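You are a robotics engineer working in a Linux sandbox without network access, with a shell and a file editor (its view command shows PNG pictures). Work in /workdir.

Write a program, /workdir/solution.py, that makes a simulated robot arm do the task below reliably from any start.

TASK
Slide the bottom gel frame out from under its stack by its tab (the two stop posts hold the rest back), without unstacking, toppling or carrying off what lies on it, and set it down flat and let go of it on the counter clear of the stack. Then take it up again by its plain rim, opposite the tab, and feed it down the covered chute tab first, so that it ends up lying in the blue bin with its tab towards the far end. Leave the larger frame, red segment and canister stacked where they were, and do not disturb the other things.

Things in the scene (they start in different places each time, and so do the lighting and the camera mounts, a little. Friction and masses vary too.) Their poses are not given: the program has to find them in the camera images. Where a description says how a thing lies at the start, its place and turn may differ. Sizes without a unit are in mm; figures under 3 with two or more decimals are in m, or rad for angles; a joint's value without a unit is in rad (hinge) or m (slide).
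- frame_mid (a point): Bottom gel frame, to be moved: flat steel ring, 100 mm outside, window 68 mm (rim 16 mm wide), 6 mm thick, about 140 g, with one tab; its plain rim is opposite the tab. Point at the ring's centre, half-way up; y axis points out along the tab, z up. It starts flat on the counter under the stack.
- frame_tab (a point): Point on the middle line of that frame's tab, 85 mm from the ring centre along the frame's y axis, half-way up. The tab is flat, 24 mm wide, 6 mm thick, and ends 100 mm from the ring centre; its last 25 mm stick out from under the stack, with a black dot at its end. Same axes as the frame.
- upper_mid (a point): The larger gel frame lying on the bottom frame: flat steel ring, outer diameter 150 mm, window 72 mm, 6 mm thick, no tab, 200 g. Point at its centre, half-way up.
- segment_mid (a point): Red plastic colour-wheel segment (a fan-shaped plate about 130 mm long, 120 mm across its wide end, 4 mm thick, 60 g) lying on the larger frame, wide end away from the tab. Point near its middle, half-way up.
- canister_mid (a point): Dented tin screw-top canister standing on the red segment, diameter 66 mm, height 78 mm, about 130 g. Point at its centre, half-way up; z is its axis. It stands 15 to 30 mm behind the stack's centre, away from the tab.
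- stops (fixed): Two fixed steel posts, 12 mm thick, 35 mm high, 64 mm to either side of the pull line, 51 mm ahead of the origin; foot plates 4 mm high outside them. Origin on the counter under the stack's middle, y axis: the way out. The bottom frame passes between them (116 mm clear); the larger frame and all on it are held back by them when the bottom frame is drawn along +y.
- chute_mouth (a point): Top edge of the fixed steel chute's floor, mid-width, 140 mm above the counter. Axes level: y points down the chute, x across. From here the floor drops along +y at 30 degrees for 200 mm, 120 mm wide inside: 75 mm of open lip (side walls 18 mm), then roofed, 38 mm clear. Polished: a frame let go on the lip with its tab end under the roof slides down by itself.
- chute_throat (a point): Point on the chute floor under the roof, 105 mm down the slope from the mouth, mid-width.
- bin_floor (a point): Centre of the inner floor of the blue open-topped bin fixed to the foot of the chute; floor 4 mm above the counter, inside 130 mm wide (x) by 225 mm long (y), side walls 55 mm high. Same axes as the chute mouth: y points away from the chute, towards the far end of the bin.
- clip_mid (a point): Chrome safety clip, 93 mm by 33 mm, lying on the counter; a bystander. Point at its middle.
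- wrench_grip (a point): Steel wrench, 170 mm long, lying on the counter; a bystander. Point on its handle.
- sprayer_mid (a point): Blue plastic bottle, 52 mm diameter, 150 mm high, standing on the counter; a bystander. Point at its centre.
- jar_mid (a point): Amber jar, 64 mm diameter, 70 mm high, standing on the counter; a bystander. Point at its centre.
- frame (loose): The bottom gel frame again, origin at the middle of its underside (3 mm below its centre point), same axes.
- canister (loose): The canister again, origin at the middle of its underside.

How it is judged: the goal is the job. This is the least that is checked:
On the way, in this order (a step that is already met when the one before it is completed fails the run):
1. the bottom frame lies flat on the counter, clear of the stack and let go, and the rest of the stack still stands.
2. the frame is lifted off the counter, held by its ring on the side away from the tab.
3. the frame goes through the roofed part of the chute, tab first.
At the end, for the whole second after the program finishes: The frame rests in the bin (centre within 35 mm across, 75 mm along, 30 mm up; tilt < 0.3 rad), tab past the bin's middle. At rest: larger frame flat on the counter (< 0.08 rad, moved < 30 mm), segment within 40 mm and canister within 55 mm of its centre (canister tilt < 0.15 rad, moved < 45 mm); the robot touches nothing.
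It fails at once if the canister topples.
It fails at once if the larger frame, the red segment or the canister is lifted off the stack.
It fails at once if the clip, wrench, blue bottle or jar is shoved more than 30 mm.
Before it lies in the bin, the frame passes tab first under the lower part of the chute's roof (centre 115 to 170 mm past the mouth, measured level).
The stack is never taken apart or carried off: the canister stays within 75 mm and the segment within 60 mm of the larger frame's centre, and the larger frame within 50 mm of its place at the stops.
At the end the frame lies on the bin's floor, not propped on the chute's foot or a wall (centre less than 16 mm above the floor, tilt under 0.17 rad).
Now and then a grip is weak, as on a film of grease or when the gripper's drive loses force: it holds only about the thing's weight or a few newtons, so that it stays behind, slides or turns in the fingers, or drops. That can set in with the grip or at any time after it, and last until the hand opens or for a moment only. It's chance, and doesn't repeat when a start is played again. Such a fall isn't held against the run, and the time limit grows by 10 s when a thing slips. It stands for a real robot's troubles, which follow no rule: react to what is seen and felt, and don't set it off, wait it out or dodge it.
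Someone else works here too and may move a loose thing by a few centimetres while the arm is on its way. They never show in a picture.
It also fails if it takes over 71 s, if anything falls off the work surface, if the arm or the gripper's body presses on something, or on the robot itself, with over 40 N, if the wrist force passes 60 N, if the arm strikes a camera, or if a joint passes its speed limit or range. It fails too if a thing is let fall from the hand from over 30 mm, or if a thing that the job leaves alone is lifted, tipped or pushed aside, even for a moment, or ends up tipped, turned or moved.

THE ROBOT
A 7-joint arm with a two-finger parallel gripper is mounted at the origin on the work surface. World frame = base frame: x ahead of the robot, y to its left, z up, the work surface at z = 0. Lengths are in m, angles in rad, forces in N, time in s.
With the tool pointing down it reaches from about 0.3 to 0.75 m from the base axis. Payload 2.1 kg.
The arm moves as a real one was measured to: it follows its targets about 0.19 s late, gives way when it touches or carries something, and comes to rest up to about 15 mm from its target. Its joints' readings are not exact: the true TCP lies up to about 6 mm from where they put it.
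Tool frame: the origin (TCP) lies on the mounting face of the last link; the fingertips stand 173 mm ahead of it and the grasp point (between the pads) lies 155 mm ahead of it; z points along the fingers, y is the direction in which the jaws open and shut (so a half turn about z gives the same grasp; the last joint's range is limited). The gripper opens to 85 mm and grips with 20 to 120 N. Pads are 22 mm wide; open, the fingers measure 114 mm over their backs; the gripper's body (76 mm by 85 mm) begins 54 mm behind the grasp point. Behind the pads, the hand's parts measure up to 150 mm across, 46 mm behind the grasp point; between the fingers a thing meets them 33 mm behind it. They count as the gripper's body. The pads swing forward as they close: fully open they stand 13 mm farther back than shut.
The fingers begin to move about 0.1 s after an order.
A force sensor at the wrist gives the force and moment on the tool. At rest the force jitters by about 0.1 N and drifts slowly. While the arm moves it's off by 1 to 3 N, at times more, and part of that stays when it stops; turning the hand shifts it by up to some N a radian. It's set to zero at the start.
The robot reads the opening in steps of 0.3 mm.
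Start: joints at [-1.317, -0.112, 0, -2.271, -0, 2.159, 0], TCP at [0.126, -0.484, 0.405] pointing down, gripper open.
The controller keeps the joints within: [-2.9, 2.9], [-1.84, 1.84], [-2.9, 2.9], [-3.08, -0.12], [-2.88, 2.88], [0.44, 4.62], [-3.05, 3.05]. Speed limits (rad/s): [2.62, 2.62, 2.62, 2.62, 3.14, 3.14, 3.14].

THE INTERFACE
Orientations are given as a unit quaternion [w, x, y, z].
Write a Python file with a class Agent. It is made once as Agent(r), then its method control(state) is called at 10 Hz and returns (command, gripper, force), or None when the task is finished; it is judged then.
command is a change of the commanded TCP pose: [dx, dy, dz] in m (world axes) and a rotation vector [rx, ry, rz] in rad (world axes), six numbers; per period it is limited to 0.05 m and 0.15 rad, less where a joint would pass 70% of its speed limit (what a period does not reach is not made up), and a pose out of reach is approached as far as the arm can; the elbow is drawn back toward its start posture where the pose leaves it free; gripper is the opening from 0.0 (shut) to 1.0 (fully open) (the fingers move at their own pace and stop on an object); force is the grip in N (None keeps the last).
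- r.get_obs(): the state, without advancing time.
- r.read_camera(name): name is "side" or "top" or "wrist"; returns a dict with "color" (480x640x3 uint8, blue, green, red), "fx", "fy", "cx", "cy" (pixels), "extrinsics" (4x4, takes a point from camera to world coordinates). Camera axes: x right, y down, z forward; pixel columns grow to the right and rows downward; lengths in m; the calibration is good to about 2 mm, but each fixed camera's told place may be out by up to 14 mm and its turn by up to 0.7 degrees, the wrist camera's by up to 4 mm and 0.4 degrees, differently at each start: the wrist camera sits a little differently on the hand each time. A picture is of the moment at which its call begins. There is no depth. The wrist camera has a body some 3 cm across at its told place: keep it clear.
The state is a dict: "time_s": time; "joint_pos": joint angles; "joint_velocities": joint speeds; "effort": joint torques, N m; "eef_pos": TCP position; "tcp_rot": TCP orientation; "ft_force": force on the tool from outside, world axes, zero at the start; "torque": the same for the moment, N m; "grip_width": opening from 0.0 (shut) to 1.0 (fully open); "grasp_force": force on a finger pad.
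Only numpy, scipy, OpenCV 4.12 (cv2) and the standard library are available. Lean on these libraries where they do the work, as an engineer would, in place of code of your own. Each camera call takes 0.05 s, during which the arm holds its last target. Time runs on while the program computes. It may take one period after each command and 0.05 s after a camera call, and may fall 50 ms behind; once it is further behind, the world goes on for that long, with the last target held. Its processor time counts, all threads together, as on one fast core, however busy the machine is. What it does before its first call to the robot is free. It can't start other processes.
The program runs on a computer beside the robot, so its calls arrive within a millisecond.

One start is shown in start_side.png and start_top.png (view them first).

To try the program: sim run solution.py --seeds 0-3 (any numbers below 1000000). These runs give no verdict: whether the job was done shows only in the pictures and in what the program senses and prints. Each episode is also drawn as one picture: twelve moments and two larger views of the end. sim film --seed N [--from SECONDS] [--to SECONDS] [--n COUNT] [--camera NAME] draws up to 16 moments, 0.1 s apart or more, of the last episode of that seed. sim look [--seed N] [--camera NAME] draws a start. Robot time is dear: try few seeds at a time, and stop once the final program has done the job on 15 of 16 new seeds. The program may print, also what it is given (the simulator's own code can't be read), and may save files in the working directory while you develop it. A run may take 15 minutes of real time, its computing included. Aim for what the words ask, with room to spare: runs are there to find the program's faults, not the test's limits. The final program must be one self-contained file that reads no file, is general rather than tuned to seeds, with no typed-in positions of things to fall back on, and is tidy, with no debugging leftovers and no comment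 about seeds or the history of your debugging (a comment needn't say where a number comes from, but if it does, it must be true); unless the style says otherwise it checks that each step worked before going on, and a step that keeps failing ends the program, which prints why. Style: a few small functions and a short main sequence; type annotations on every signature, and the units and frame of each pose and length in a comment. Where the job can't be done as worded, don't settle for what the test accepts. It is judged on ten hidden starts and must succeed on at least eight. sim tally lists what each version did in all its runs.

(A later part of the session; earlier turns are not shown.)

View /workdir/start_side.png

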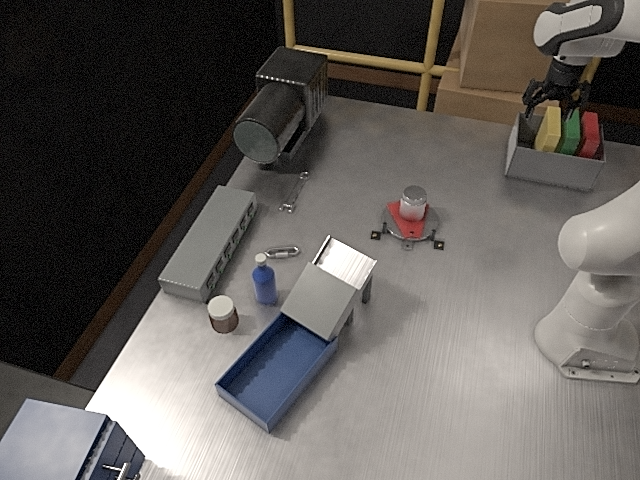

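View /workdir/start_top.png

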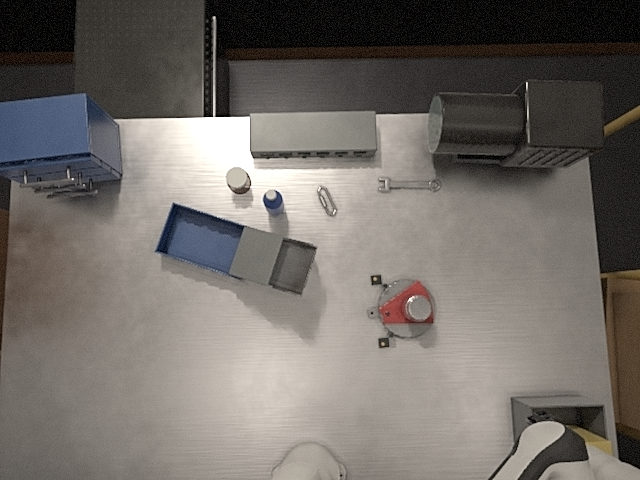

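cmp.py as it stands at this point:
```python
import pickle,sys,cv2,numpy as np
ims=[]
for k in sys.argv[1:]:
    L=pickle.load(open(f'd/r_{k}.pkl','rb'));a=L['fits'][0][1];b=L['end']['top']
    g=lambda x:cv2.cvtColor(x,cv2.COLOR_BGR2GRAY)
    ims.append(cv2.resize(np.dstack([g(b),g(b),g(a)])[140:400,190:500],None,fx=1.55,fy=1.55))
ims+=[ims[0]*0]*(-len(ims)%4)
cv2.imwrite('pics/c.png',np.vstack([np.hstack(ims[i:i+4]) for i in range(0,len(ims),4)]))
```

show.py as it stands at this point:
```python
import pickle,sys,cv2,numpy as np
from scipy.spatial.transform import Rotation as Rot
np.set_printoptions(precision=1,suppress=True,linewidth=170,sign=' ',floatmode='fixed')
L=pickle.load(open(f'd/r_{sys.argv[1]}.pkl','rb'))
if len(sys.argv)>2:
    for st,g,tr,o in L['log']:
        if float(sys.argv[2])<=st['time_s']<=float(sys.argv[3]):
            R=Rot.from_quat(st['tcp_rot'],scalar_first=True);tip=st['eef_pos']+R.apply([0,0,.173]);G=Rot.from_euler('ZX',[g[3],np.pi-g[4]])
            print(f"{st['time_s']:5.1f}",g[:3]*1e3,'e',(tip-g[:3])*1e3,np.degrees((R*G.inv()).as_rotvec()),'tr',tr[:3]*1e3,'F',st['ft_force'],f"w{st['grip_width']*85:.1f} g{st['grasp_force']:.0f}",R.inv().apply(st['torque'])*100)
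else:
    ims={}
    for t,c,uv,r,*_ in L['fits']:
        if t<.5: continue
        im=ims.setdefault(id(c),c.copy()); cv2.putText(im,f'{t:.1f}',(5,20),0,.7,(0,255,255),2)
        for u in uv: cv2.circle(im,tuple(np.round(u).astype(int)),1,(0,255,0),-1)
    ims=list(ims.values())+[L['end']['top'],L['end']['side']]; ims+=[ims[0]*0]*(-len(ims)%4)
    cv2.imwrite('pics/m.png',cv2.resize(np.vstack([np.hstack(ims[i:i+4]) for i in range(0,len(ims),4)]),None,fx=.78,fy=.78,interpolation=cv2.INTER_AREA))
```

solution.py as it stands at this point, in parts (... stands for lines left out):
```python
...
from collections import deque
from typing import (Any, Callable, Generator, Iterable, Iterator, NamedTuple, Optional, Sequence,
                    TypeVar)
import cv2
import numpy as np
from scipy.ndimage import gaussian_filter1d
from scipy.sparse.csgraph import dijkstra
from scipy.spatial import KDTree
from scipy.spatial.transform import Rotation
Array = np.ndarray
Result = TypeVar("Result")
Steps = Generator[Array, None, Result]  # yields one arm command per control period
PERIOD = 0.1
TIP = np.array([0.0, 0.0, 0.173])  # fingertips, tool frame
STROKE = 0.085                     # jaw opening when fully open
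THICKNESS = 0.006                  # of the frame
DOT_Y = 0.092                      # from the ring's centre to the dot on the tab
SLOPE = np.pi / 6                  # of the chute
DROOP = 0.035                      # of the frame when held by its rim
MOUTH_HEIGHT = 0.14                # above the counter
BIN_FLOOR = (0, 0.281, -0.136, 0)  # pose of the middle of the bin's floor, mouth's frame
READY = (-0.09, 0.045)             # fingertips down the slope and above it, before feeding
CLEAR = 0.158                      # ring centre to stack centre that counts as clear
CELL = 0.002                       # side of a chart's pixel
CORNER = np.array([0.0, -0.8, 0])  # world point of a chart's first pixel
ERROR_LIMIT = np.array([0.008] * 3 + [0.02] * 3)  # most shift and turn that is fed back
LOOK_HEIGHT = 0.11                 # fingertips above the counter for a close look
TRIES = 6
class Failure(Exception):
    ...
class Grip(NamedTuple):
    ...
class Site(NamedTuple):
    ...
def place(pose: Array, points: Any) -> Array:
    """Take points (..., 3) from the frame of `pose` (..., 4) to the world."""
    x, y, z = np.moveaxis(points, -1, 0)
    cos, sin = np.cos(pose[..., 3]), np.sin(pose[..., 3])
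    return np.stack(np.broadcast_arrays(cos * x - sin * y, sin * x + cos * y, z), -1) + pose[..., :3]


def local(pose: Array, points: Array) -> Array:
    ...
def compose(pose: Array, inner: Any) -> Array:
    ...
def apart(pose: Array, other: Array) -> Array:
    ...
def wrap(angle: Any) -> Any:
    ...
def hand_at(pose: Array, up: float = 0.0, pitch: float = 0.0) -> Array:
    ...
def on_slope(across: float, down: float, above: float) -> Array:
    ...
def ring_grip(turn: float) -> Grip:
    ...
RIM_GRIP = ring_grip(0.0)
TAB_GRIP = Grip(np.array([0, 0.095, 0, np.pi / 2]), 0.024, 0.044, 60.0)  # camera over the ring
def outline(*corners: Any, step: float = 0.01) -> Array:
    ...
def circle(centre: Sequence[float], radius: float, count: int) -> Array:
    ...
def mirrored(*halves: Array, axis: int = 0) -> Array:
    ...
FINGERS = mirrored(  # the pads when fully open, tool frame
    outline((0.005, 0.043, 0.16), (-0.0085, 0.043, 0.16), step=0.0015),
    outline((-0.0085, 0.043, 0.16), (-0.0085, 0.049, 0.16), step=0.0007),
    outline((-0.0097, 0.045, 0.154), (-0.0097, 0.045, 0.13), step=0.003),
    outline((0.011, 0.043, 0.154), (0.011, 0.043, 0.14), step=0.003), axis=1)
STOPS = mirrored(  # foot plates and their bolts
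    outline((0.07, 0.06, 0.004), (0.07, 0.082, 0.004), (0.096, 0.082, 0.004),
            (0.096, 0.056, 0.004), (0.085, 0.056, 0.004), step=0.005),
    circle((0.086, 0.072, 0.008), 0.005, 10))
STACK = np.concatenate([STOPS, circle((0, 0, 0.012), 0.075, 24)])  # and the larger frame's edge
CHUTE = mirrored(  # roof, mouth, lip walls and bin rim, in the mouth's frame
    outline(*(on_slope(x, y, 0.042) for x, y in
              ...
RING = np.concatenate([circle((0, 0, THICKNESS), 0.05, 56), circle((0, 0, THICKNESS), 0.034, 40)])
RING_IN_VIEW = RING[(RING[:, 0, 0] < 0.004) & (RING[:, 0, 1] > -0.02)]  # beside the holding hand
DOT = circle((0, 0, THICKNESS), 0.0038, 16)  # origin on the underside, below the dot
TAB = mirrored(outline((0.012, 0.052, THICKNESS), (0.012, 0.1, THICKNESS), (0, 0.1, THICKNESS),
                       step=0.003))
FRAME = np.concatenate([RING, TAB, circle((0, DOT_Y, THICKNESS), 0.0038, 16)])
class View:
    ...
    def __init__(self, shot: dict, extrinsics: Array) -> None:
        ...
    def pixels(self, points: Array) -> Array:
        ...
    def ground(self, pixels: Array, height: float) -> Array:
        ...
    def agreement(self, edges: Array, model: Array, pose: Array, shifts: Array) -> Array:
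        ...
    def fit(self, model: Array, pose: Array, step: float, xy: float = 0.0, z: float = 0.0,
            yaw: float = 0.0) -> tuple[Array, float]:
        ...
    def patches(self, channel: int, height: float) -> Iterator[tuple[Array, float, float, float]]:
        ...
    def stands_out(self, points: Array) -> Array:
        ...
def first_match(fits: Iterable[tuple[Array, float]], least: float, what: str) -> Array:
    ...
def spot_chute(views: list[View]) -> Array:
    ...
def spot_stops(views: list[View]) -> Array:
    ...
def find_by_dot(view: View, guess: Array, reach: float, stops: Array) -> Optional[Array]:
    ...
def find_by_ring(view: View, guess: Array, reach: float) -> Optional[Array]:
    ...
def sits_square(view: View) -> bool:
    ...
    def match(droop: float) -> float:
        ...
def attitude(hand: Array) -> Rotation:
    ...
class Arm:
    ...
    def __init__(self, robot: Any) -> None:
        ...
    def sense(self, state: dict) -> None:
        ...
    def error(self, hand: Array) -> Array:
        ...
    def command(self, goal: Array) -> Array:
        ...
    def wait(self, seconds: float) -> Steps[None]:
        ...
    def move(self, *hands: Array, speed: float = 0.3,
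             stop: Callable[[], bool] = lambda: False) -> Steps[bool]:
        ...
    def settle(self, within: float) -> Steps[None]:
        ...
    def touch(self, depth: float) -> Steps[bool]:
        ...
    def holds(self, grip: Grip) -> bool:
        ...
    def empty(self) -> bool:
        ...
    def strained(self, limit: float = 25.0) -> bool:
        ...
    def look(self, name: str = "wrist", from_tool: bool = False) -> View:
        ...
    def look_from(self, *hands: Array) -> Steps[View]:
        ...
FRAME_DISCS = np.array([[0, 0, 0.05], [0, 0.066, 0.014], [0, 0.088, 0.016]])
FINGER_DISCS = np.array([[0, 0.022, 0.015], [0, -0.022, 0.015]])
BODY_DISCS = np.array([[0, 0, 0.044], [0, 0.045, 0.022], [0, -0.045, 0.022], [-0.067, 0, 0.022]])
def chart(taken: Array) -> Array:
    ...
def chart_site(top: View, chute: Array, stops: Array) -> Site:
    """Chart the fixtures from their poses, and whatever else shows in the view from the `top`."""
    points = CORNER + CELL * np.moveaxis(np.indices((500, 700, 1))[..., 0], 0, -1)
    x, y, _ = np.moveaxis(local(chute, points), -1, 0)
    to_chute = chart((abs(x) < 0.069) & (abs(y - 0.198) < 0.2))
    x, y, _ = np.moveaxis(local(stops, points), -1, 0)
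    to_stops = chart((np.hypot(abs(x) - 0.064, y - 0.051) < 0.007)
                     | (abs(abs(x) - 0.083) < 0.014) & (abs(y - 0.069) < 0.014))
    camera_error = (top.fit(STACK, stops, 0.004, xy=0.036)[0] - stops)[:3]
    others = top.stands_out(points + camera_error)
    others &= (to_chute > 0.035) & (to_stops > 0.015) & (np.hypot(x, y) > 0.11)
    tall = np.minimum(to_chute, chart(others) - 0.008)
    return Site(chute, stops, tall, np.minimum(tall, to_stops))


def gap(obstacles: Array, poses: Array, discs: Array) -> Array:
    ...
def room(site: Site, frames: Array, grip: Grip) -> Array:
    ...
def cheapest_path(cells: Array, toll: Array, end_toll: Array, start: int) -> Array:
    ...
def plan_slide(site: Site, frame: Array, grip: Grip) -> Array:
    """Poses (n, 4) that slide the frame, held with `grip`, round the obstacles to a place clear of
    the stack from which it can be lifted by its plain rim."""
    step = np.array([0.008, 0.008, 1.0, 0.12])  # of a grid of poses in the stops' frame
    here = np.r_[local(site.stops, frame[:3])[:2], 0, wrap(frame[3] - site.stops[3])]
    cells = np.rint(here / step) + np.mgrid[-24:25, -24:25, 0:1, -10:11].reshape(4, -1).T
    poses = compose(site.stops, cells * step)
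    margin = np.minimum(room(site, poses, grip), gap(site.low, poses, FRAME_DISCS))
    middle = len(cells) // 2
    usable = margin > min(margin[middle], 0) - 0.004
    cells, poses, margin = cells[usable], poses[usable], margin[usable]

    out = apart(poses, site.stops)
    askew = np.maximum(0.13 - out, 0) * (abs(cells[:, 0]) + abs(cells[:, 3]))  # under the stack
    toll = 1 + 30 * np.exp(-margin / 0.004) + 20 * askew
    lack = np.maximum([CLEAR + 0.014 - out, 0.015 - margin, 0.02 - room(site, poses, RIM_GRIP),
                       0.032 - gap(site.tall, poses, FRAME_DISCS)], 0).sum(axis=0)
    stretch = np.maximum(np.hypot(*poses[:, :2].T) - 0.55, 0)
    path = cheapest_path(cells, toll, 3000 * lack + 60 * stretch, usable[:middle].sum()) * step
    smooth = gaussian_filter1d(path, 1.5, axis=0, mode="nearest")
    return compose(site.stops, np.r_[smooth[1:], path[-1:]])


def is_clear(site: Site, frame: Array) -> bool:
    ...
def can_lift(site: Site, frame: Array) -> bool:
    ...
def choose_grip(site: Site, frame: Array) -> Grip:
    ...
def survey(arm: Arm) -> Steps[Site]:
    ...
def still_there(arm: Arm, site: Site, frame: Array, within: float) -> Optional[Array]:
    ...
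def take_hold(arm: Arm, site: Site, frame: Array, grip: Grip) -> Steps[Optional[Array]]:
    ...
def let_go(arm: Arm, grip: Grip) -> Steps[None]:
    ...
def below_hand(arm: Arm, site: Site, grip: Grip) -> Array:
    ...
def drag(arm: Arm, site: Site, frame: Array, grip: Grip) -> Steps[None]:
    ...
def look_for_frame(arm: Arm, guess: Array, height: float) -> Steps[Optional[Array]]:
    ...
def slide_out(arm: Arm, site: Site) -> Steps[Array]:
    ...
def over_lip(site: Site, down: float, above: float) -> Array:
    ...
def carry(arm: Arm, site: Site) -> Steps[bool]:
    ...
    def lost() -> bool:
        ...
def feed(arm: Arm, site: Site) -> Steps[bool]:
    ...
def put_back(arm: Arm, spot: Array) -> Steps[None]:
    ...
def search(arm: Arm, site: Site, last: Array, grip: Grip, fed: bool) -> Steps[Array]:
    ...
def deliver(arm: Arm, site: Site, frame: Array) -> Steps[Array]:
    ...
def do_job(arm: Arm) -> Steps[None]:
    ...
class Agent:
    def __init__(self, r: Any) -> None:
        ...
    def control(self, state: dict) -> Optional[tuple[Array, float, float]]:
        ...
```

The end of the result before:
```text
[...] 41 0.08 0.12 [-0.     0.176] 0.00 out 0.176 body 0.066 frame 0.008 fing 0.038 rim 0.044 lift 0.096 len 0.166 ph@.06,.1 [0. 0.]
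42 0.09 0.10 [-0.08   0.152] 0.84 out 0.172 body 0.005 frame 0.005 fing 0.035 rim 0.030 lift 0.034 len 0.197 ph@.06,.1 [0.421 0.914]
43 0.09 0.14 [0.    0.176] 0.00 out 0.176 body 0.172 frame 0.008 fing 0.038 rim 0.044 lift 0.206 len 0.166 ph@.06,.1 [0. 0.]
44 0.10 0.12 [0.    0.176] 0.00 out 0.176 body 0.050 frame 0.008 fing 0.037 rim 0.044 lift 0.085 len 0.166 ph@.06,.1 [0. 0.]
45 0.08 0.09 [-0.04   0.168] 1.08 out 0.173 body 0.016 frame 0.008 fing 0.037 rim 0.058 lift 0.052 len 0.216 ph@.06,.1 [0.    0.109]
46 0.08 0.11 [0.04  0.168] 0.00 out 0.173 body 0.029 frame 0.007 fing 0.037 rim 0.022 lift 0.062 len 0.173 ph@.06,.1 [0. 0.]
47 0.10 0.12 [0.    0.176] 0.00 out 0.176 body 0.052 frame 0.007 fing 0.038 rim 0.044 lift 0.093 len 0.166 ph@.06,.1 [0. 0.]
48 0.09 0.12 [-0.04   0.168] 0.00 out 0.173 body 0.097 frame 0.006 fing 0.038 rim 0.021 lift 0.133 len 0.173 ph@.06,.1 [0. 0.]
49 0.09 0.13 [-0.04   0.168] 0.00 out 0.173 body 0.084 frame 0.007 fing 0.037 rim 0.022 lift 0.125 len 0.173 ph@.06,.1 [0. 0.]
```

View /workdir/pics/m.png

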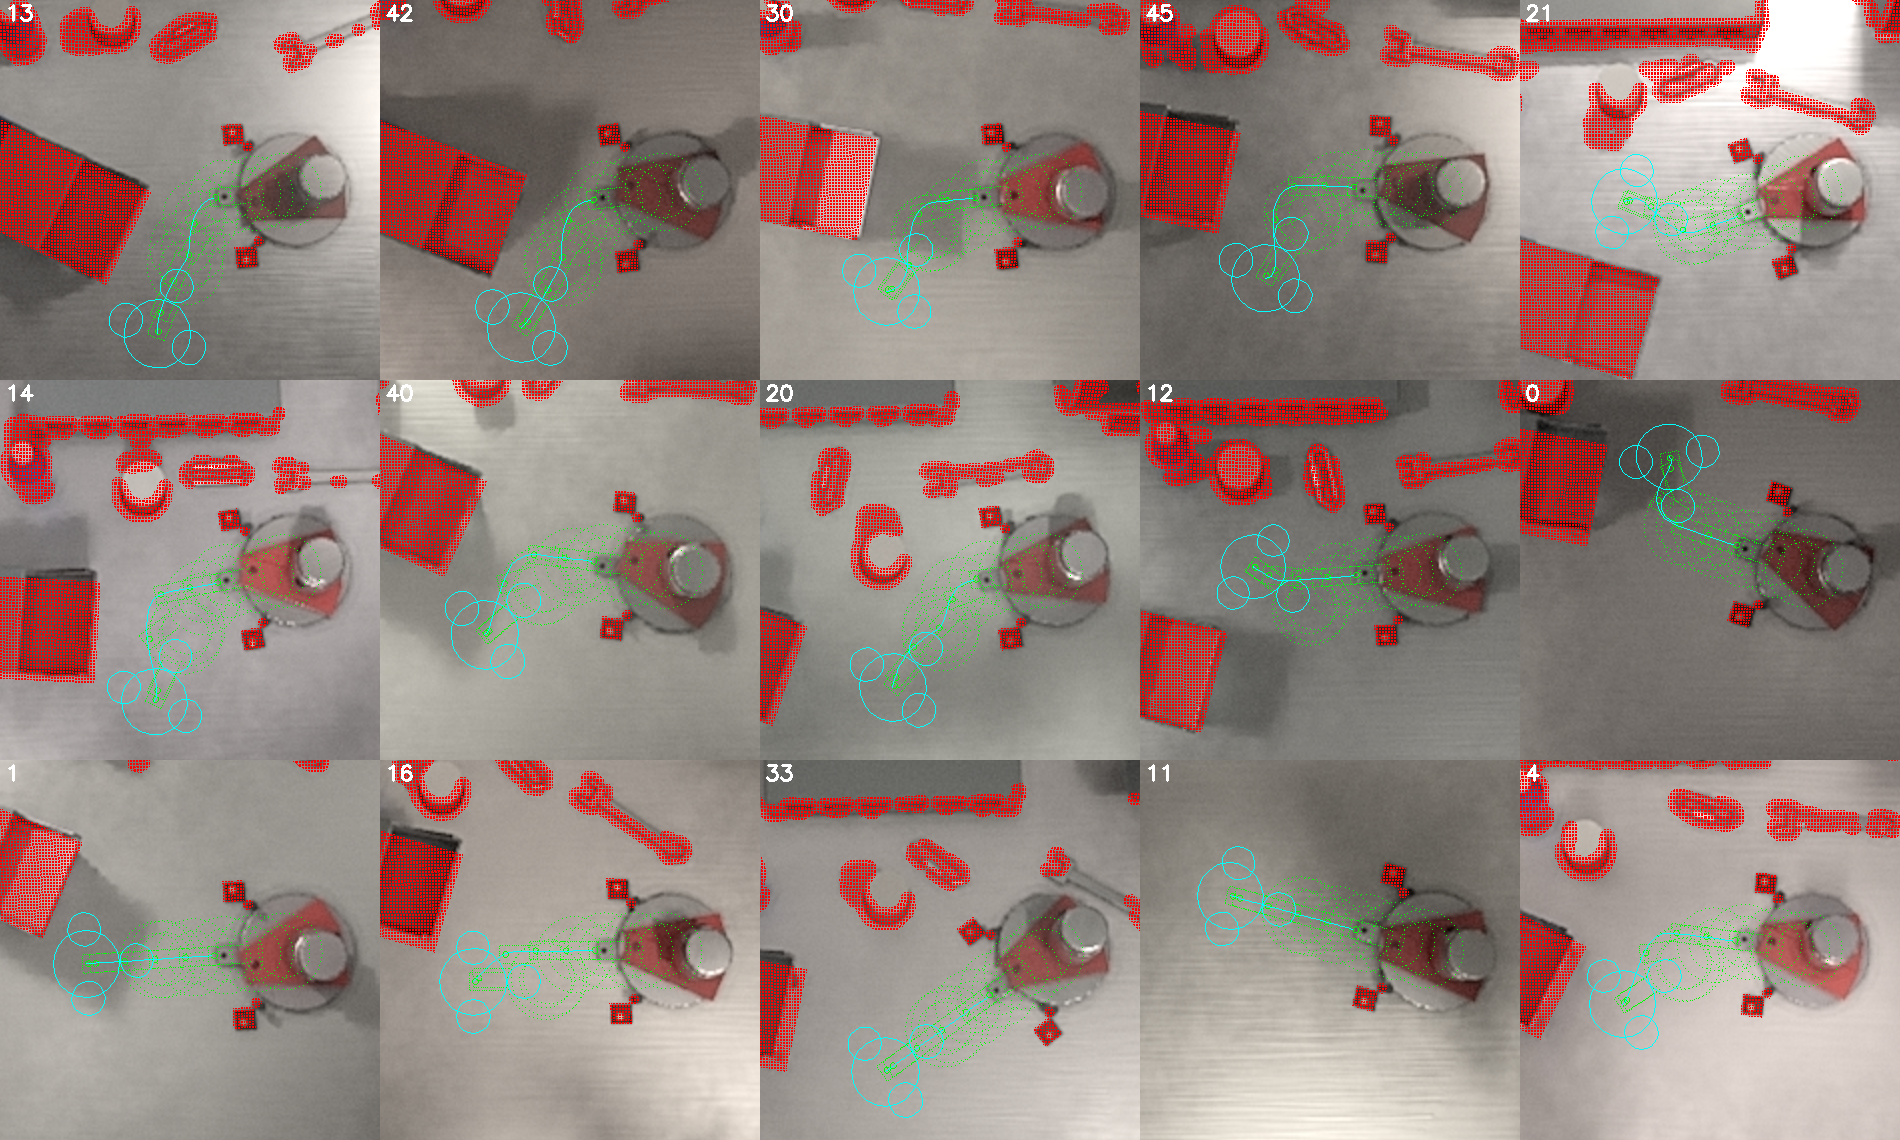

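```bash
cd /workdir && python - <<'EOF'
s=open('solution.py').read()
def rep(a,b,n=1):
    global s
    assert s.count(a)==n,(a,s.count(a)); s=s.replace(a,b)
rep('''    middle = len(cells) // 2
    usable = margin > min(margin[middle], 0) - 0.004
    cells, poses, margin = cells[usable], poses[usable], margin[usable]

    out = apart(poses, site.stops)
''','''    out, tab_out = apart(poses, site.stops), apart(place(poses, [0, 0.1, 0]), site.stops)
    start = len(cells) // 2
    usable = np.all([value >= min(value[start], least) for value, least in
                     ((margin, -0.004), (out, 0.14), (tab_out, 0.095))], axis=0)
    cells, poses, margin, out = cells[usable], poses[usable], margin[usable], out[usable]

''')
rep("usable[:middle]","usable[:start]")
rep("chart(others) - 0.008","chart(others) - 0.012")
rep('''    return np.stack(np.broadcast_arrays(cos * x - sin * y, sin * x + cos * y, z), -1) + pose[..., :3]
''','''    turned = np.broadcast_arrays(cos * x - sin * y, sin * x + cos * y, z)
    return np.stack(turned, -1) + pose[..., :3]
''')
open('solution.py','w').write(s)
EOF
python t7.py | awk '{print}' | sed -n '1p;13p;14p;15p;21p;22p;43p'; awk 'length>100' solution.py
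cat > t8.py <<'EOF'
import pickle
from solution import *
np.set_printoptions(precision=3,suppress=True,linewidth=190)
class T:
    def fit(s,m,p,*a,**k): return p,1
    def stands_out(s,p): return np.zeros(p.shape[:2],bool)
rng=np.random.default_rng(0);n=0;bad=0
while n<120:
    s=np.r_[rng.uniform(.36,.63),rng.uniform(-.44,-.21),0,rng.uniform(-.45,.6)];c=np.r_[rng.uniform(.37,.6),rng.uniform(-.045,.23),.14,rng.uniform(-.5,-.05)]
    if apart(s,c)>.27 or apart(s,c)<.2: continue
    n+=1;site=chart_site(T(),c,s);P=plan_slide(site,s,TAB_GRIP);e=P[-1];H=compose(P,TAB_GRIP.pose)
    b=gap(site.tall,H,BODY_DISCS).min();f=gap(site.low,P,FRAME_DISCS).min()
    if b<.002 or f<.003 or not is_clear(site,e) or not can_lift(site,e) or room(site,e,RIM_GRIP)<.004:
        bad+=1;print(local(s,c[:3])[:2],s[[0,1,3]],round(c[3],2),'->',local(s,e[:3])[:2],f'{e[3]-s[3]:.2f} body {b:.3f} frame {f:.3f} lift {gap(site.tall,e,FRAME_DISCS):.3f} rim {room(site,e,RIM_GRIP):.3f}')
print(bad,n)
EOF
python t8.py
```

```bash
cd /workdir && cat solution.py hooks.py > dev.py && sim run dev.py --seeds 102
```

```text
0 0.10 0.12 [0.    0.176] -1.08 out 0.176 body 0.020 frame 0.007 fing 0.039 rim 0.049 lift 0.067 len 0.187 ph@.06,.1 [ 0.    -0.016]
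12 0.08 0.09 [-0.04   0.168] -0.72 out 0.173 body 0.018 frame 0.006 fing 0.037 rim 0.022 lift 0.066 len 0.141 ph@.06,.1 [ 0.    -0.004]
13 0.08 0.09 [-0.088  0.152] 1.08 out 0.176 body 0.011 frame 0.007 fing 0.031 rim 0.038 lift 0.034 len 0.201 ph@.06,.1 [0.539 0.976]
14 0.08 0.09 [-0.064  0.16 ] 0.96 out 0.172 body 0.016 frame 0.007 fing 0.038 rim 0.049 lift 0.066 len 0.228 ph@.06,.1 [0.    0.107]
20 0.09 0.09 [-0.072  0.16 ] 0.84 out 0.175 body 0.005 frame 0.008 fing 0.031 rim 0.037 lift 0.038 len 0.194 ph@.06,.1 [0.417 0.776]
21 0.09 0.08 [0.008 0.168] -0.84 out 0.168 body 0.013 frame 0.008 fing 0.028 rim 0.026 lift 0.032 len 0.164 ph@.06,.1 [-0.004 -0.292]
42 0.10 0.11 [-0.08   0.152] 0.84 out 0.172 body 0.005 frame 0.005 fing 0.035 rim 0.030 lift 0.034 len 0.197 ph@.06,.1 [0.421 0.914]
[0.027 0.198] [ 0.378 -0.229  0.072] -0.28 -> [0.    0.104] 0.96 body 0.008 frame 0.008 lift 0.046 rim -0.003
[0.14 0.15] [ 0.361 -0.221  0.527] -0.25 -> [-0.04   0.136] -0.96 body 0.008 frame 0.006 lift 0.044 rim -0.001
2 120
```

```text
seed 102: ran (37.65 s, 0.45 s of it while the program computed)
  peaks (forces smoothed over 0.04 s; joint_speed as a share of its limit): {'wrist_N': 9.05, 'joint_speed': 0.57}
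  printed:
       11.5 touch True [ 0.5057 -0.1344 -0.0005]
       24.2 touch True [ 0.453  -0.1127  0.    ]
       25.9 inhand True 0.54 0.39 w 12.6
       27.7 inhand True 0.59 0.43 w 12.6
       29.8 inhand True 0.79 0.64 w 12.6
       32.6 touch True [ 0.4612 -0.0082  0.142 ]
    done: the frame lies -0.017 m from the bin's middle, turned +0.26 rad
      maxF 9.4 at 11.6083
    FINGERS:0.93 CHUTE:0.79 STOPS:0.90 STOPS:0.90 STACK:0.59 DOT:0.96 DOT:0.97 DOT:0.96 RING:0.65 FRAME:0.64 RING:0.42 RING:0.35 RING:0.91 FRAME:0.92
    record 74736
seed 102 drawn, picture: /workdir/pics/film_87_102.png
1 run
```

View /workdir/pics/film_87_102.png

```bash
cd /workdir && python cmp.py 74736; python show.py 74736 12 20 | head -90
```

View /workdir/pics/c.png

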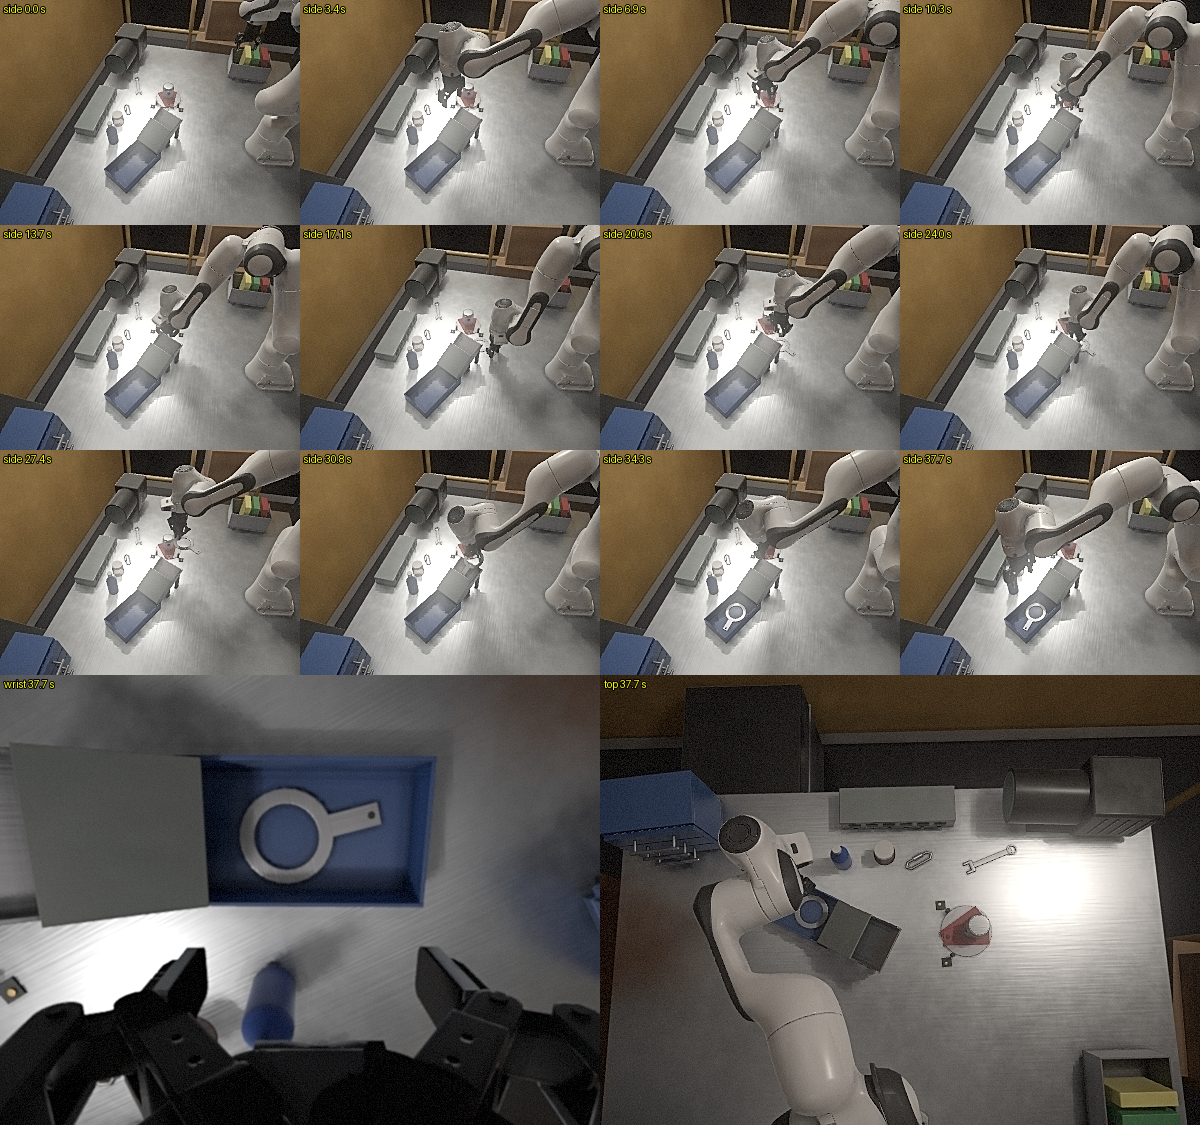

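```text
 12.1 [ 505.4 -134.2    2.0] e [ 4.0 -0.8  0.1] [-0.1 -0.5  0.2] tr [ 4.0 -0.6 -1.7] F [ 0.6  0.2 -1.0] w21.3 g59 [ 2.2 -0.4  1.7]
 12.2 [ 505.4 -134.2    2.0] e [ 3.9 -0.8 -0.1] [-0.1 -0.5  0.2] tr [ 3.2 -0.4 -1.7] F [ 0.0  0.3  2.1] w21.3 g60 [ 9.5  5.5  0.9]
 12.3 [ 505.4 -134.2    2.0] e [ 3.9 -0.8 -0.1] [-0.1 -0.5  0.2] tr [ 2.4 -0.2 -1.7] F [ 0.1  0.4  1.5] w21.3 g60 [ 7.1  5.7 -0.8]
 12.4 [ 505.4 -134.2    2.0] e [ 3.8 -0.8 -0.1] [-0.1 -0.5  0.2] tr [ 1.6 -0.1 -1.6] F [ 0.2  0.2  1.5] w21.3 g60 [ 4.5  3.8  1.3]
 12.5 [ 505.3 -133.9    2.0] e [ 3.9 -1.1 -0.1] [-0.1 -0.5  0.2] tr [ 0.9  0.1 -1.6] F [ 0.5  0.3  1.8] w21.3 g60 [-2.5  2.7 -0.2]
 12.6 [ 505.3 -133.0    2.0] e [ 3.9 -2.0 -0.2] [-0.1 -0.5  0.2] tr [ 0.1  0.3 -1.6] F [ 0.7 -0.1  2.0] w21.3 g60 [-8.6 -3.8 -0.3]
 12.7 [ 505.2 -131.6    2.0] e [ 4.0 -3.4 -0.2] [-0.1 -0.5  0.2] tr [-0.7  0.4 -1.5] F [ 0.8 -0.3  2.4] w21.3 g60 [-11.9 -16.3   0.9]
 12.8 [ 505.0 -129.6    2.0] e [ 4.1 -5.3 -0.2] [-0.1 -0.5  0.2] tr [-1.4  0.7 -1.5] F [ 1.0 -1.2  2.8] w21.3 g60 [-14.8 -36.0   0.1]
 12.9 [ 504.8 -127.1    2.0] e [ 4.3 -7.8 -0.2] [-0.2 -0.5  0.2] tr [-2.2  1.1 -1.5] F [ 1.1 -2.2  3.4] w21.3 g61 [-16.7 -68.2  -2.6]
 13.0 [ 504.4 -124.0    2.0] e [  4.6 -10.7  -0.2] [-0.2 -0.5  0.0] tr [-3.0  1.8 -1.4] F [ 1.2 -3.2  3.5] w21.3 g61 [-15.9 -92.4  -5.1]
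 13.1 [ 503.8 -120.4    2.0] e [  4.7 -12.7  -0.2] [-0.2 -0.4 -0.2] tr [-3.8  2.9 -1.4] F [ 0.9 -3.5  3.6] w21.3 g60 [-16.7 -95.1  -3.6]
 13.2 [ 502.7 -116.5    2.0] e [  4.5 -13.0  -0.3] [-0.2 -0.3 -0.5] tr [-4.6  4.2 -1.3] F [ 1.3 -3.7  3.6] w21.3 g60 [-19.6 -94.5  -1.5]
 13.3 [ 501.3 -112.1    2.0] e [  4.3 -12.2  -0.3] [-0.1 -0.1 -1.0] tr [-5.1  5.3 -1.3] F [ 1.3 -4.3  3.7] w21.3 g61 [ -32.9 -124.9    0.9]
 13.4 [ 498.7 -107.9    2.0] e [  5.2 -11.5  -0.2] [-0.1  0.0 -2.0] tr [-5.5  6.2 -1.2] F [ 1.4 -4.2  3.2] w21.3 g60 [ -40.5 -127.0    3.3]
 13.5 [ 495.4 -103.5    2.0] e [  6.3 -11.4  -0.2] [-0.1  0.2 -3.1] tr [-5.8  6.8 -1.2] F [ 2.5 -4.3  2.2] w21.3 g60 [ -49.1 -112.0    2.8]
 13.6 [490.9 -99.8   2.0] e [  8.3 -10.7  -0.2] [-0.2  0.3 -4.8] tr [-6.0  7.4 -1.1] F [ 1.0 -4.0  2.8] w21.3 g60 [ -48.1 -110.9    5.5]
 13.7 [485.8 -96.3   2.0] e [10.5 -9.4 -0.2] [-0.3  0.3 -6.1] tr [-6.2  8.0 -1.1] F [ 1.7 -3.7  3.1] w21.3 g60 [ -42.3 -110.5    9.4]
 13.8 [480.0 -93.3   2.0] e [12.4 -7.7 -0.3] [-0.3  0.2 -7.0] tr [-6.5  8.4 -1.0] F [ 1.5 -3.4  3.1] w21.3 g60 [ -39.8 -102.1   11.2]
 13.9 [473.7 -90.8   2.0] e [13.9 -5.0 -0.3] [-0.2  0.2 -7.7] tr [-6.8  8.7 -1.0] F [ 1.6 -4.0  4.1] w21.3 g60 [-42.1 -97.7   9.9]
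 14.0 [467.0 -88.5   2.0] e [15.0 -2.2 -0.3] [-0.2  0.1 -8.1] tr [-7.3  8.6 -0.9] F [ 2.2 -3.0  2.7] w21.3 g60 [-40.9 -92.9  10.6]
 14.1 [459.9 -86.9   2.0] e [15.7  0.1 -0.3] [-0.1  0.1 -8.7] tr [-7.8  8.1 -0.9] F [ 3.7 -1.4  2.4] w21.3 g60 [-46.6 -84.4  10.2]
 14.2 [452.6 -85.6   2.0] e [16.1  1.2 -0.4] [-0.1  0.1 -9.4] tr [-8.2  7.3 -0.8] F [ 3.2 -1.0  2.9] w21.3 g60 [-50.1 -76.4   8.5]
 14.3 [445.1 -84.8   2.0] e [16.2  1.4 -0.4] [ -0.0   0.1 -10.1] tr [-8.7  6.4 -0.7] F [ 2.3 -0.6  2.7] w21.3 g60 [-49.1 -71.0  10.2]
 14.4 [437.4 -84.3   2.0] e [16.1  1.1 -0.4] [ -0.0   0.1 -10.7] tr [-9.0  5.7 -0.6] F [ 2.6 -1.5  2.5] w21.3 g60 [-44.2 -71.5  10.4]
 14.5 [429.7 -83.8   2.0] e [15.8  0.4 -0.5] [  0.0   0.2 -10.8] tr [-9.3  5.3 -0.5] F [ 2.9 -1.6  2.4] w21.3 g60 [-39.4 -75.1   9.4]
 14.6 [422.2 -82.0   2.0] e [15.4 -1.3 -0.5] [ 0.0  0.2 -9.6] tr [-9.5  5.0 -0.5] F [ 2.9 -0.0  2.1] w21.3 g60 [-29.8 -79.5   9.9]
 14.7 [415.3 -78.7   2.0] e [14.5 -3.9 -0.5] [ 0.0  0.2 -7.1] tr [-9.6  4.8 -0.4] F [ 2.3 -0.6  2.9] w21.3 g60 [-17.1 -84.3   5.5]
 14.8 [408.8 -74.8   2.0] e [13.5 -6.1 -0.5] [ 0.0  0.2 -4.6] tr [-9.7  4.6 -0.3] F [ 1.1 -0.9  3.7] w21.3 g61 [ -2.7 -88.1   4.0]
 14.9 [402.5 -70.9   2.0] e [12.7 -7.2 -0.5] [ 0.0  0.2 -2.9] tr [-9.7  4.5 -0.2] F [ 2.1 -1.9  2.7] w21.3 g60 [  8.4 -89.4   2.5]
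 15.0 [396.3 -67.0   2.0] e [12.1 -7.3 -0.5] [ 0.0  0.2 -1.8] tr [-9.8  4.4 -0.1] F [ 2.5 -2.2  1.5] w21.3 g60 [ 10.4 -86.3   1.2]
 15.1 [390.0 -63.9   2.0] e [11.8 -6.8 -0.5] [ 0.0  0.2 -1.5] tr [-9.7  4.4  0.1] F [ 3.4 -1.0  2.2] w21.3 g60 [  6.7 -83.9  -0.1]
 15.2 [383.7 -61.2   2.0] e [11.6 -6.4 -0.5] [ 0.0  0.2 -1.6] tr [-9.6  4.4  0.2] F [ 3.0 -0.8  1.6] w21.3 g60 [  3.1 -82.7   1.1]
 15.3 [377.6 -59.0   2.0] e [11.5 -5.9 -0.6] [ 0.0  0.2 -1.7] tr [-9.5  4.5  0.3] F [ 2.0 -1.0  2.5] w21.3 g60 [  0.3 -87.8  -0.1]
 15.4 [371.7 -57.1   2.0] e [11.2 -5.3 -0.6] [-0.0  0.2 -1.7] tr [-9.4  4.7  0.4] F [ 2.3 -1.7  2.9] w21.3 g60 [  0.1 -77.9   0.7]
 15.5 [366.1 -55.3   2.0] e [10.5 -4.6 -0.5] [-0.1  0.2 -1.5] tr [-9.3  5.0  0.5] F [ 1.3 -0.4  2.3] w21.3 g60 [ -1.6 -63.2   3.0]
 15.6 [361.0 -53.4   2.0] e [ 9.3 -3.9 -0.5] [-0.1  0.3 -0.9] tr [-9.1  5.1  0.6] F [ 1.6 -1.0  3.1] w21.3 g60 [ -3.9 -59.3   4.4]
 15.7 [356.3 -51.5   2.0] e [ 8.0 -3.5 -0.5] [-0.2  0.3 -0.2] tr [-8.9  5.2  0.7] F [ 2.3 -0.3  1.8] w21.3 g60 [ -4.2 -55.0   3.1]
 15.8 [352.1 -49.7   2.0] e [ 6.8 -3.4 -0.5] [-0.2  0.3  0.4] tr [-8.6  5.1  0.8] F [ 1.8  0.0  1.1] w21.3 g60 [ -3.7 -51.9   3.3]
 15.9 [348.5 -47.7   2.0] e [ 5.8 -3.6 -0.5] [-0.2  0.3  1.1] tr [-8.2  5.1  0.9] F [ 1.7 -0.9  1.5] w21.3 g60 [ -1.4 -48.5   1.9]
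 16.0 [345.4 -45.9   2.0] e [ 4.9 -3.6 -0.5] [-0.1  0.3  1.6] tr [-7.8  5.1  1.0] F [ 1.4 -0.8  2.0] w21.3 g60 [  0.1 -45.9   2.0]
 16.1 [343.0 -44.0   2.0] e [ 3.9 -3.8 -0.5] [-0.0  0.3  2.3] tr [-7.4  5.0  1.1] F [ 1.4 -0.9  1.6] w21.3 g60 [  1.7 -44.6   1.8]
 16.2 [341.0 -42.3   2.0] e [ 3.0 -4.0 -0.5] [ 0.0  0.2  2.8] tr [-7.1  5.1  1.2] F [ 0.9 -1.4  1.1] w21.3 g60 [  2.2 -44.1   0.5]
 16.3 [339.9 -40.7   2.0] e [ 1.8 -4.1 -0.5] [ 0.0  0.2  3.1] tr [-6.8  5.2  1.3] F [ 1.0 -0.8  0.8] w21.3 g60 [  4.8 -42.2   1.2]
 16.4 [339.0 -39.6   2.0] e [ 0.7 -3.6 -0.5] [ 0.0  0.2  2.8] tr [-6.6  5.4  1.4] F [ 0.8 -0.6  1.8] w21.3 g60 [  7.6 -36.5   0.8]
 16.5 [338.5 -38.9   2.0] e [-0.3 -2.5 -0.5] [-0.0  0.2  2.1] tr [-6.3  5.5  1.5] F [ 1.4 -0.9  1.1] w21.3 g60 [  8.9 -33.0   0.9]
 16.6 [338.3 -38.6   2.0] e [-1.2 -1.2 -0.5] [-0.0  0.3  1.3] tr [-5.9  5.6  1.6] F [ 0.6  0.1  1.1] w21.3 g60 [  9.3 -28.3   1.7]
 16.7 [338.3 -38.6   2.0] e [-1.7 -0.2 -0.5] [-0.0  0.3  0.8] tr [-5.6  5.7  1.7] F [ 0.8 -0.3  1.0] w21.3 g60 [  8.6 -25.3   1.2]
 16.8 [338.3 -38.6   2.0] e [-1.9  0.1 -0.5] [-0.0  0.2  0.5] tr [-5.2  5.7  1.8] F [ 0.4 -0.5  1.0] w21.3 g60 [ 13.2 -20.7   0.1]
 16.9 [338.3 -38.6   2.0] e [-1.8  0.1 -0.5] [ 0.0  0.2  0.4] tr [-4.8  5.6  1.9] F [ 0.1 -0.2  1.3] w21.3 g60 [ 7.4 -8.1 -2.6]
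 17.0 [338.3 -38.6   2.0] e [-2.3  0.3 -0.7] [ 0.0  0.3  0.3] tr [-4.4  5.6  2.0] F [ 0.2 -0.1 -0.3] w34.5 g0 [ 8.6 -3.2  0.4]
 17.1 [338.3 -38.6   2.0] e [-2.7  0.5 -0.8] [ 0.0  0.3  0.2] tr [-4.0  5.5  2.2] F [ 0.2  0.1 -0.2] w44.0 g0 [ 8.5 -2.4  0.0]
 17.2 [338.3 -38.6   2.0] e [-2.7  0.6 -0.8] [ 0.0  0.3  0.2] tr [-3.4  5.4  2.3] F [ 0.1 -0.2 -0.1] w44.0 g0 [ 9.9 -3.4 -0.4]
 17.3 [338.3 -38.6   4.1] e [-2.5  0.7 -2.9] [ 0.0  0.3  0.2] tr [-2.9  5.3  2.5] F [ 0.3  0.0 -0.2] w44.0 g0 [ 8.7 -3.0 -0.3]
 17.4 [338.3 -38.6  10.5] e [-2.2  0.6 -9.1] [ 0.0  0.2 -0.0] tr [-2.4  5.2  2.7] F [ 0.2 -0.1 -0.1] w44.0 g0 [ 9.7 -0.5 -0.8]
 17.5 [338.3 -38.6  20.6] e [ -0.5   0.6 -17.4] [ 0.1 -0.1 -0.5] tr [-2.0  5.1  2.9] F [-0.3  0.5 -0.8] w44.0 g0 [10.7  0.6 -0.7]
 17.6 [338.3 -38.6  33.5] e [  2.8   0.8 -25.7] [ 0.1 -0.6 -0.9] tr [-1.9  4.9  3.4] F [-0.6  0.7 -0.9] w44.0 g0 [ 8.7 -3.9  1.1]
 17.7 [338.3 -38.6  48.3] e [  3.9   0.7 -32.5] [ 0.1 -0.5 -0.9] tr [-2.4  4.8  4.2] F [ 0.3 -0.1 -0.4] w44.0 g0 [ 9.5 -3.6 -0.7]
 17.8 [338.3 -38.6  63.7] e [  3.5   0.4 -35.6] [ 0.1 -0.1 -0.7] tr [-3.2  4.6  5.4] F [ 0.1  0.2 -0.1] w44.0 g0 [ 9.4 -2.2 -0.3]
 17.9 [338.3 -38.6  78.4] e [  3.2   0.1 -33.9] [-0.1  0.2 -0.4] tr [-3.9  4.6  6.8] F [-0.7  0.7 -0.2] w44.0 g0 [ 8.7 -2.7  0.3]
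 18.0 [338.3 -38.6  91.4] e [  3.5  -0.2 -28.0] [-0.3  0.1 -0.3] tr [-4.6  4.5  7.7] F [-0.0  0.2 -0.4] w44.0 g0 [ 8.5 -3.5 -0.5]
 18.1 [338.3 -38.6 101.4] e [  3.7  -0.2 -19.7] [-0.5 -0.2 -0.2] tr [-5.2  4.6  7.9] F [-0.6 -1.1  0.4] w44.0 g0 [ 7.3 -2.9  0.2]
 18.2 [338.3 -38.6 107.8] e [  3.2   0.3 -10.9] [-0.6 -0.6 -0.2] tr [-6.0  4.6  7.2] F [ 0.3  1.2  0.5] w44.0 g0 [ 6.6 -2.0  0.5]
 18.3 [338.3 -38.6 110.0] e [ 1.4  0.9 -3.0] [-0.7 -0.8 -0.1] tr [-6.6  4.6  6.1] F [ 0.2  0.7  1.5] w44.0 g0 [ 7.7  0.6 -0.8]
 18.4 [339.0 -38.9 110.0] e [-1.6  1.6  1.6] [-0.7 -0.8  0.5] tr [-6.9  4.4  4.9] F [-0.4 -0.3  1.1] w44.0 g0 [ 8.2  0.7 -0.7]
 18.5 [340.8 -39.5 110.0] e [-5.5  2.4  2.0] [-0.6 -0.7  2.1] tr [-6.7  4.1  3.9] F [ 0.4 -0.4  0.2] w44.0 g0 [10.7  1.9 -0.3]
 18.6 [343.8 -40.5 110.0] e [-9.3  3.6  1.4] [-0.3 -0.6  4.6] tr [-6.1  3.8  3.4] F [ 0.4 -0.5 -0.2] w44.0 g0 [ 9.0 -2.7  0.4]
 18.7 [347.8 -41.9 110.0] e [-13.4   5.3   0.9] [-0.1 -0.5  7.2] tr [-5.1  3.4  3.1] F [-0.3  0.3  0.2] w44.0 g0 [10.7  1.3 -0.9]
 18.8 [352.8 -43.6 110.0] e [-16.8   6.9   1.1] [ 0.0 -0.5  9.3] tr [-3.7  2.8  2.9] F [-0.5  0.8  0.1] w44.0 g0 [ 9.8  2.1  0.1]
 18.9 [358.7 -45.6 110.0] e [-18.2   6.8   2.1] [ 0.1 -0.7 10.9] tr [-2.1  2.0  2.7] F [-0.3 -0.2  1.3] w44.0 g0 [11.1  0.9 -0.1]
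 19.0 [365.2 -47.9 110.0] e [-18.3   5.7   3.2] [ 0.0 -0.7 12.2] tr [-0.6  1.3  2.3] F [ 0.0 -0.4 -0.8] w44.0 g0 [10.9 -1.7 -1.1]
 19.1 [372.3 -50.3 110.0] e [-18.0   4.8   3.6] [ 0.0 -0.7 13.3] tr [ 0.7  1.0  1.6] F [ 0.2  0.3 -1.0] w44.0 g0 [11.0 -5.4 -0.6]
 19.2 [379.6 -52.8 110.0] e [-18.0   4.8   3.0] [ 0.1 -0.5 14.0] tr [ 1.7  0.9  0.9] F [-0.3 -0.8  0.1] w44.0 g0 [10.7 -5.5  0.0]
 19.3 [387.0 -55.3 110.0] e [-18.1   5.8   1.8] [ 0.2 -0.3 14.5] tr [ 2.5  0.9  0.3] F [-1.2  0.1 -0.8] w44.0 g0 [10.6 -5.8 -0.8]
 19.4 [394.3 -57.9 110.0] e [-17.9   7.0   0.7] [ 0.4 -0.2 14.5] tr [ 3.3  0.7 -0.0] F [ 0.3 -1.2 -0.8] w44.0 g0 [ 9.3 -5.4  0.8]
 19.5 [401.3 -60.3 110.0] e [-16.9   7.9   0.2] [ 0.6 -0.2 14.1] tr [ 4.0  0.3 -0.2] F [ 0.2 -0.2  0.3] w44.0 g0 [ 9.6 -5.8 -0.1]
 19.6 [407.9 -62.5 110.0] e [-15.2   7.2   0.3] [ 0.6 -0.3 13.4] tr [ 4.6 -0.3 -0.2] F [ 1.7 -0.4  0.6] w44.0 g0 [ 7.4 -6.6  0.4]
 19.7 [413.7 -64.5 110.0] e [-13.1   5.4   0.5] [ 0.4 -0.3 12.4] tr [ 4.9 -0.8 -0.3] F [ 0.8  0.2  0.7] w44.0 g0 [ 6.3 -7.6  0.1]
 19.8 [418.8 -66.2 110.0] e [-11.0   3.5   0.6] [ 0.3 -0.4 11.0] tr [ 5.1 -1.1 -0.4] F [-0.7  1.0 -0.4] w44.0 g0 [ 5.5 -9.2  1.2]
 19.9 [422.8 -67.6 110.0] e [-9.0  2.3  0.3] [ 0.2 -0.4  9.3] tr [ 5.2 -1.0 -0.5] F [ 1.4  0.6 -0.4] w44.0 g0 [  5.7 -10.0  -0.2]
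 20.0 [425.8 -68.7 110.0] e [-6.9  2.2 -0.4] [ 0.2 -0.4  7.4] tr [ 5.2 -0.9 -0.6] F [ 0.1  0.3 -0.4] w44.0 g0 [ 4.7 -9.6  0.5]
```

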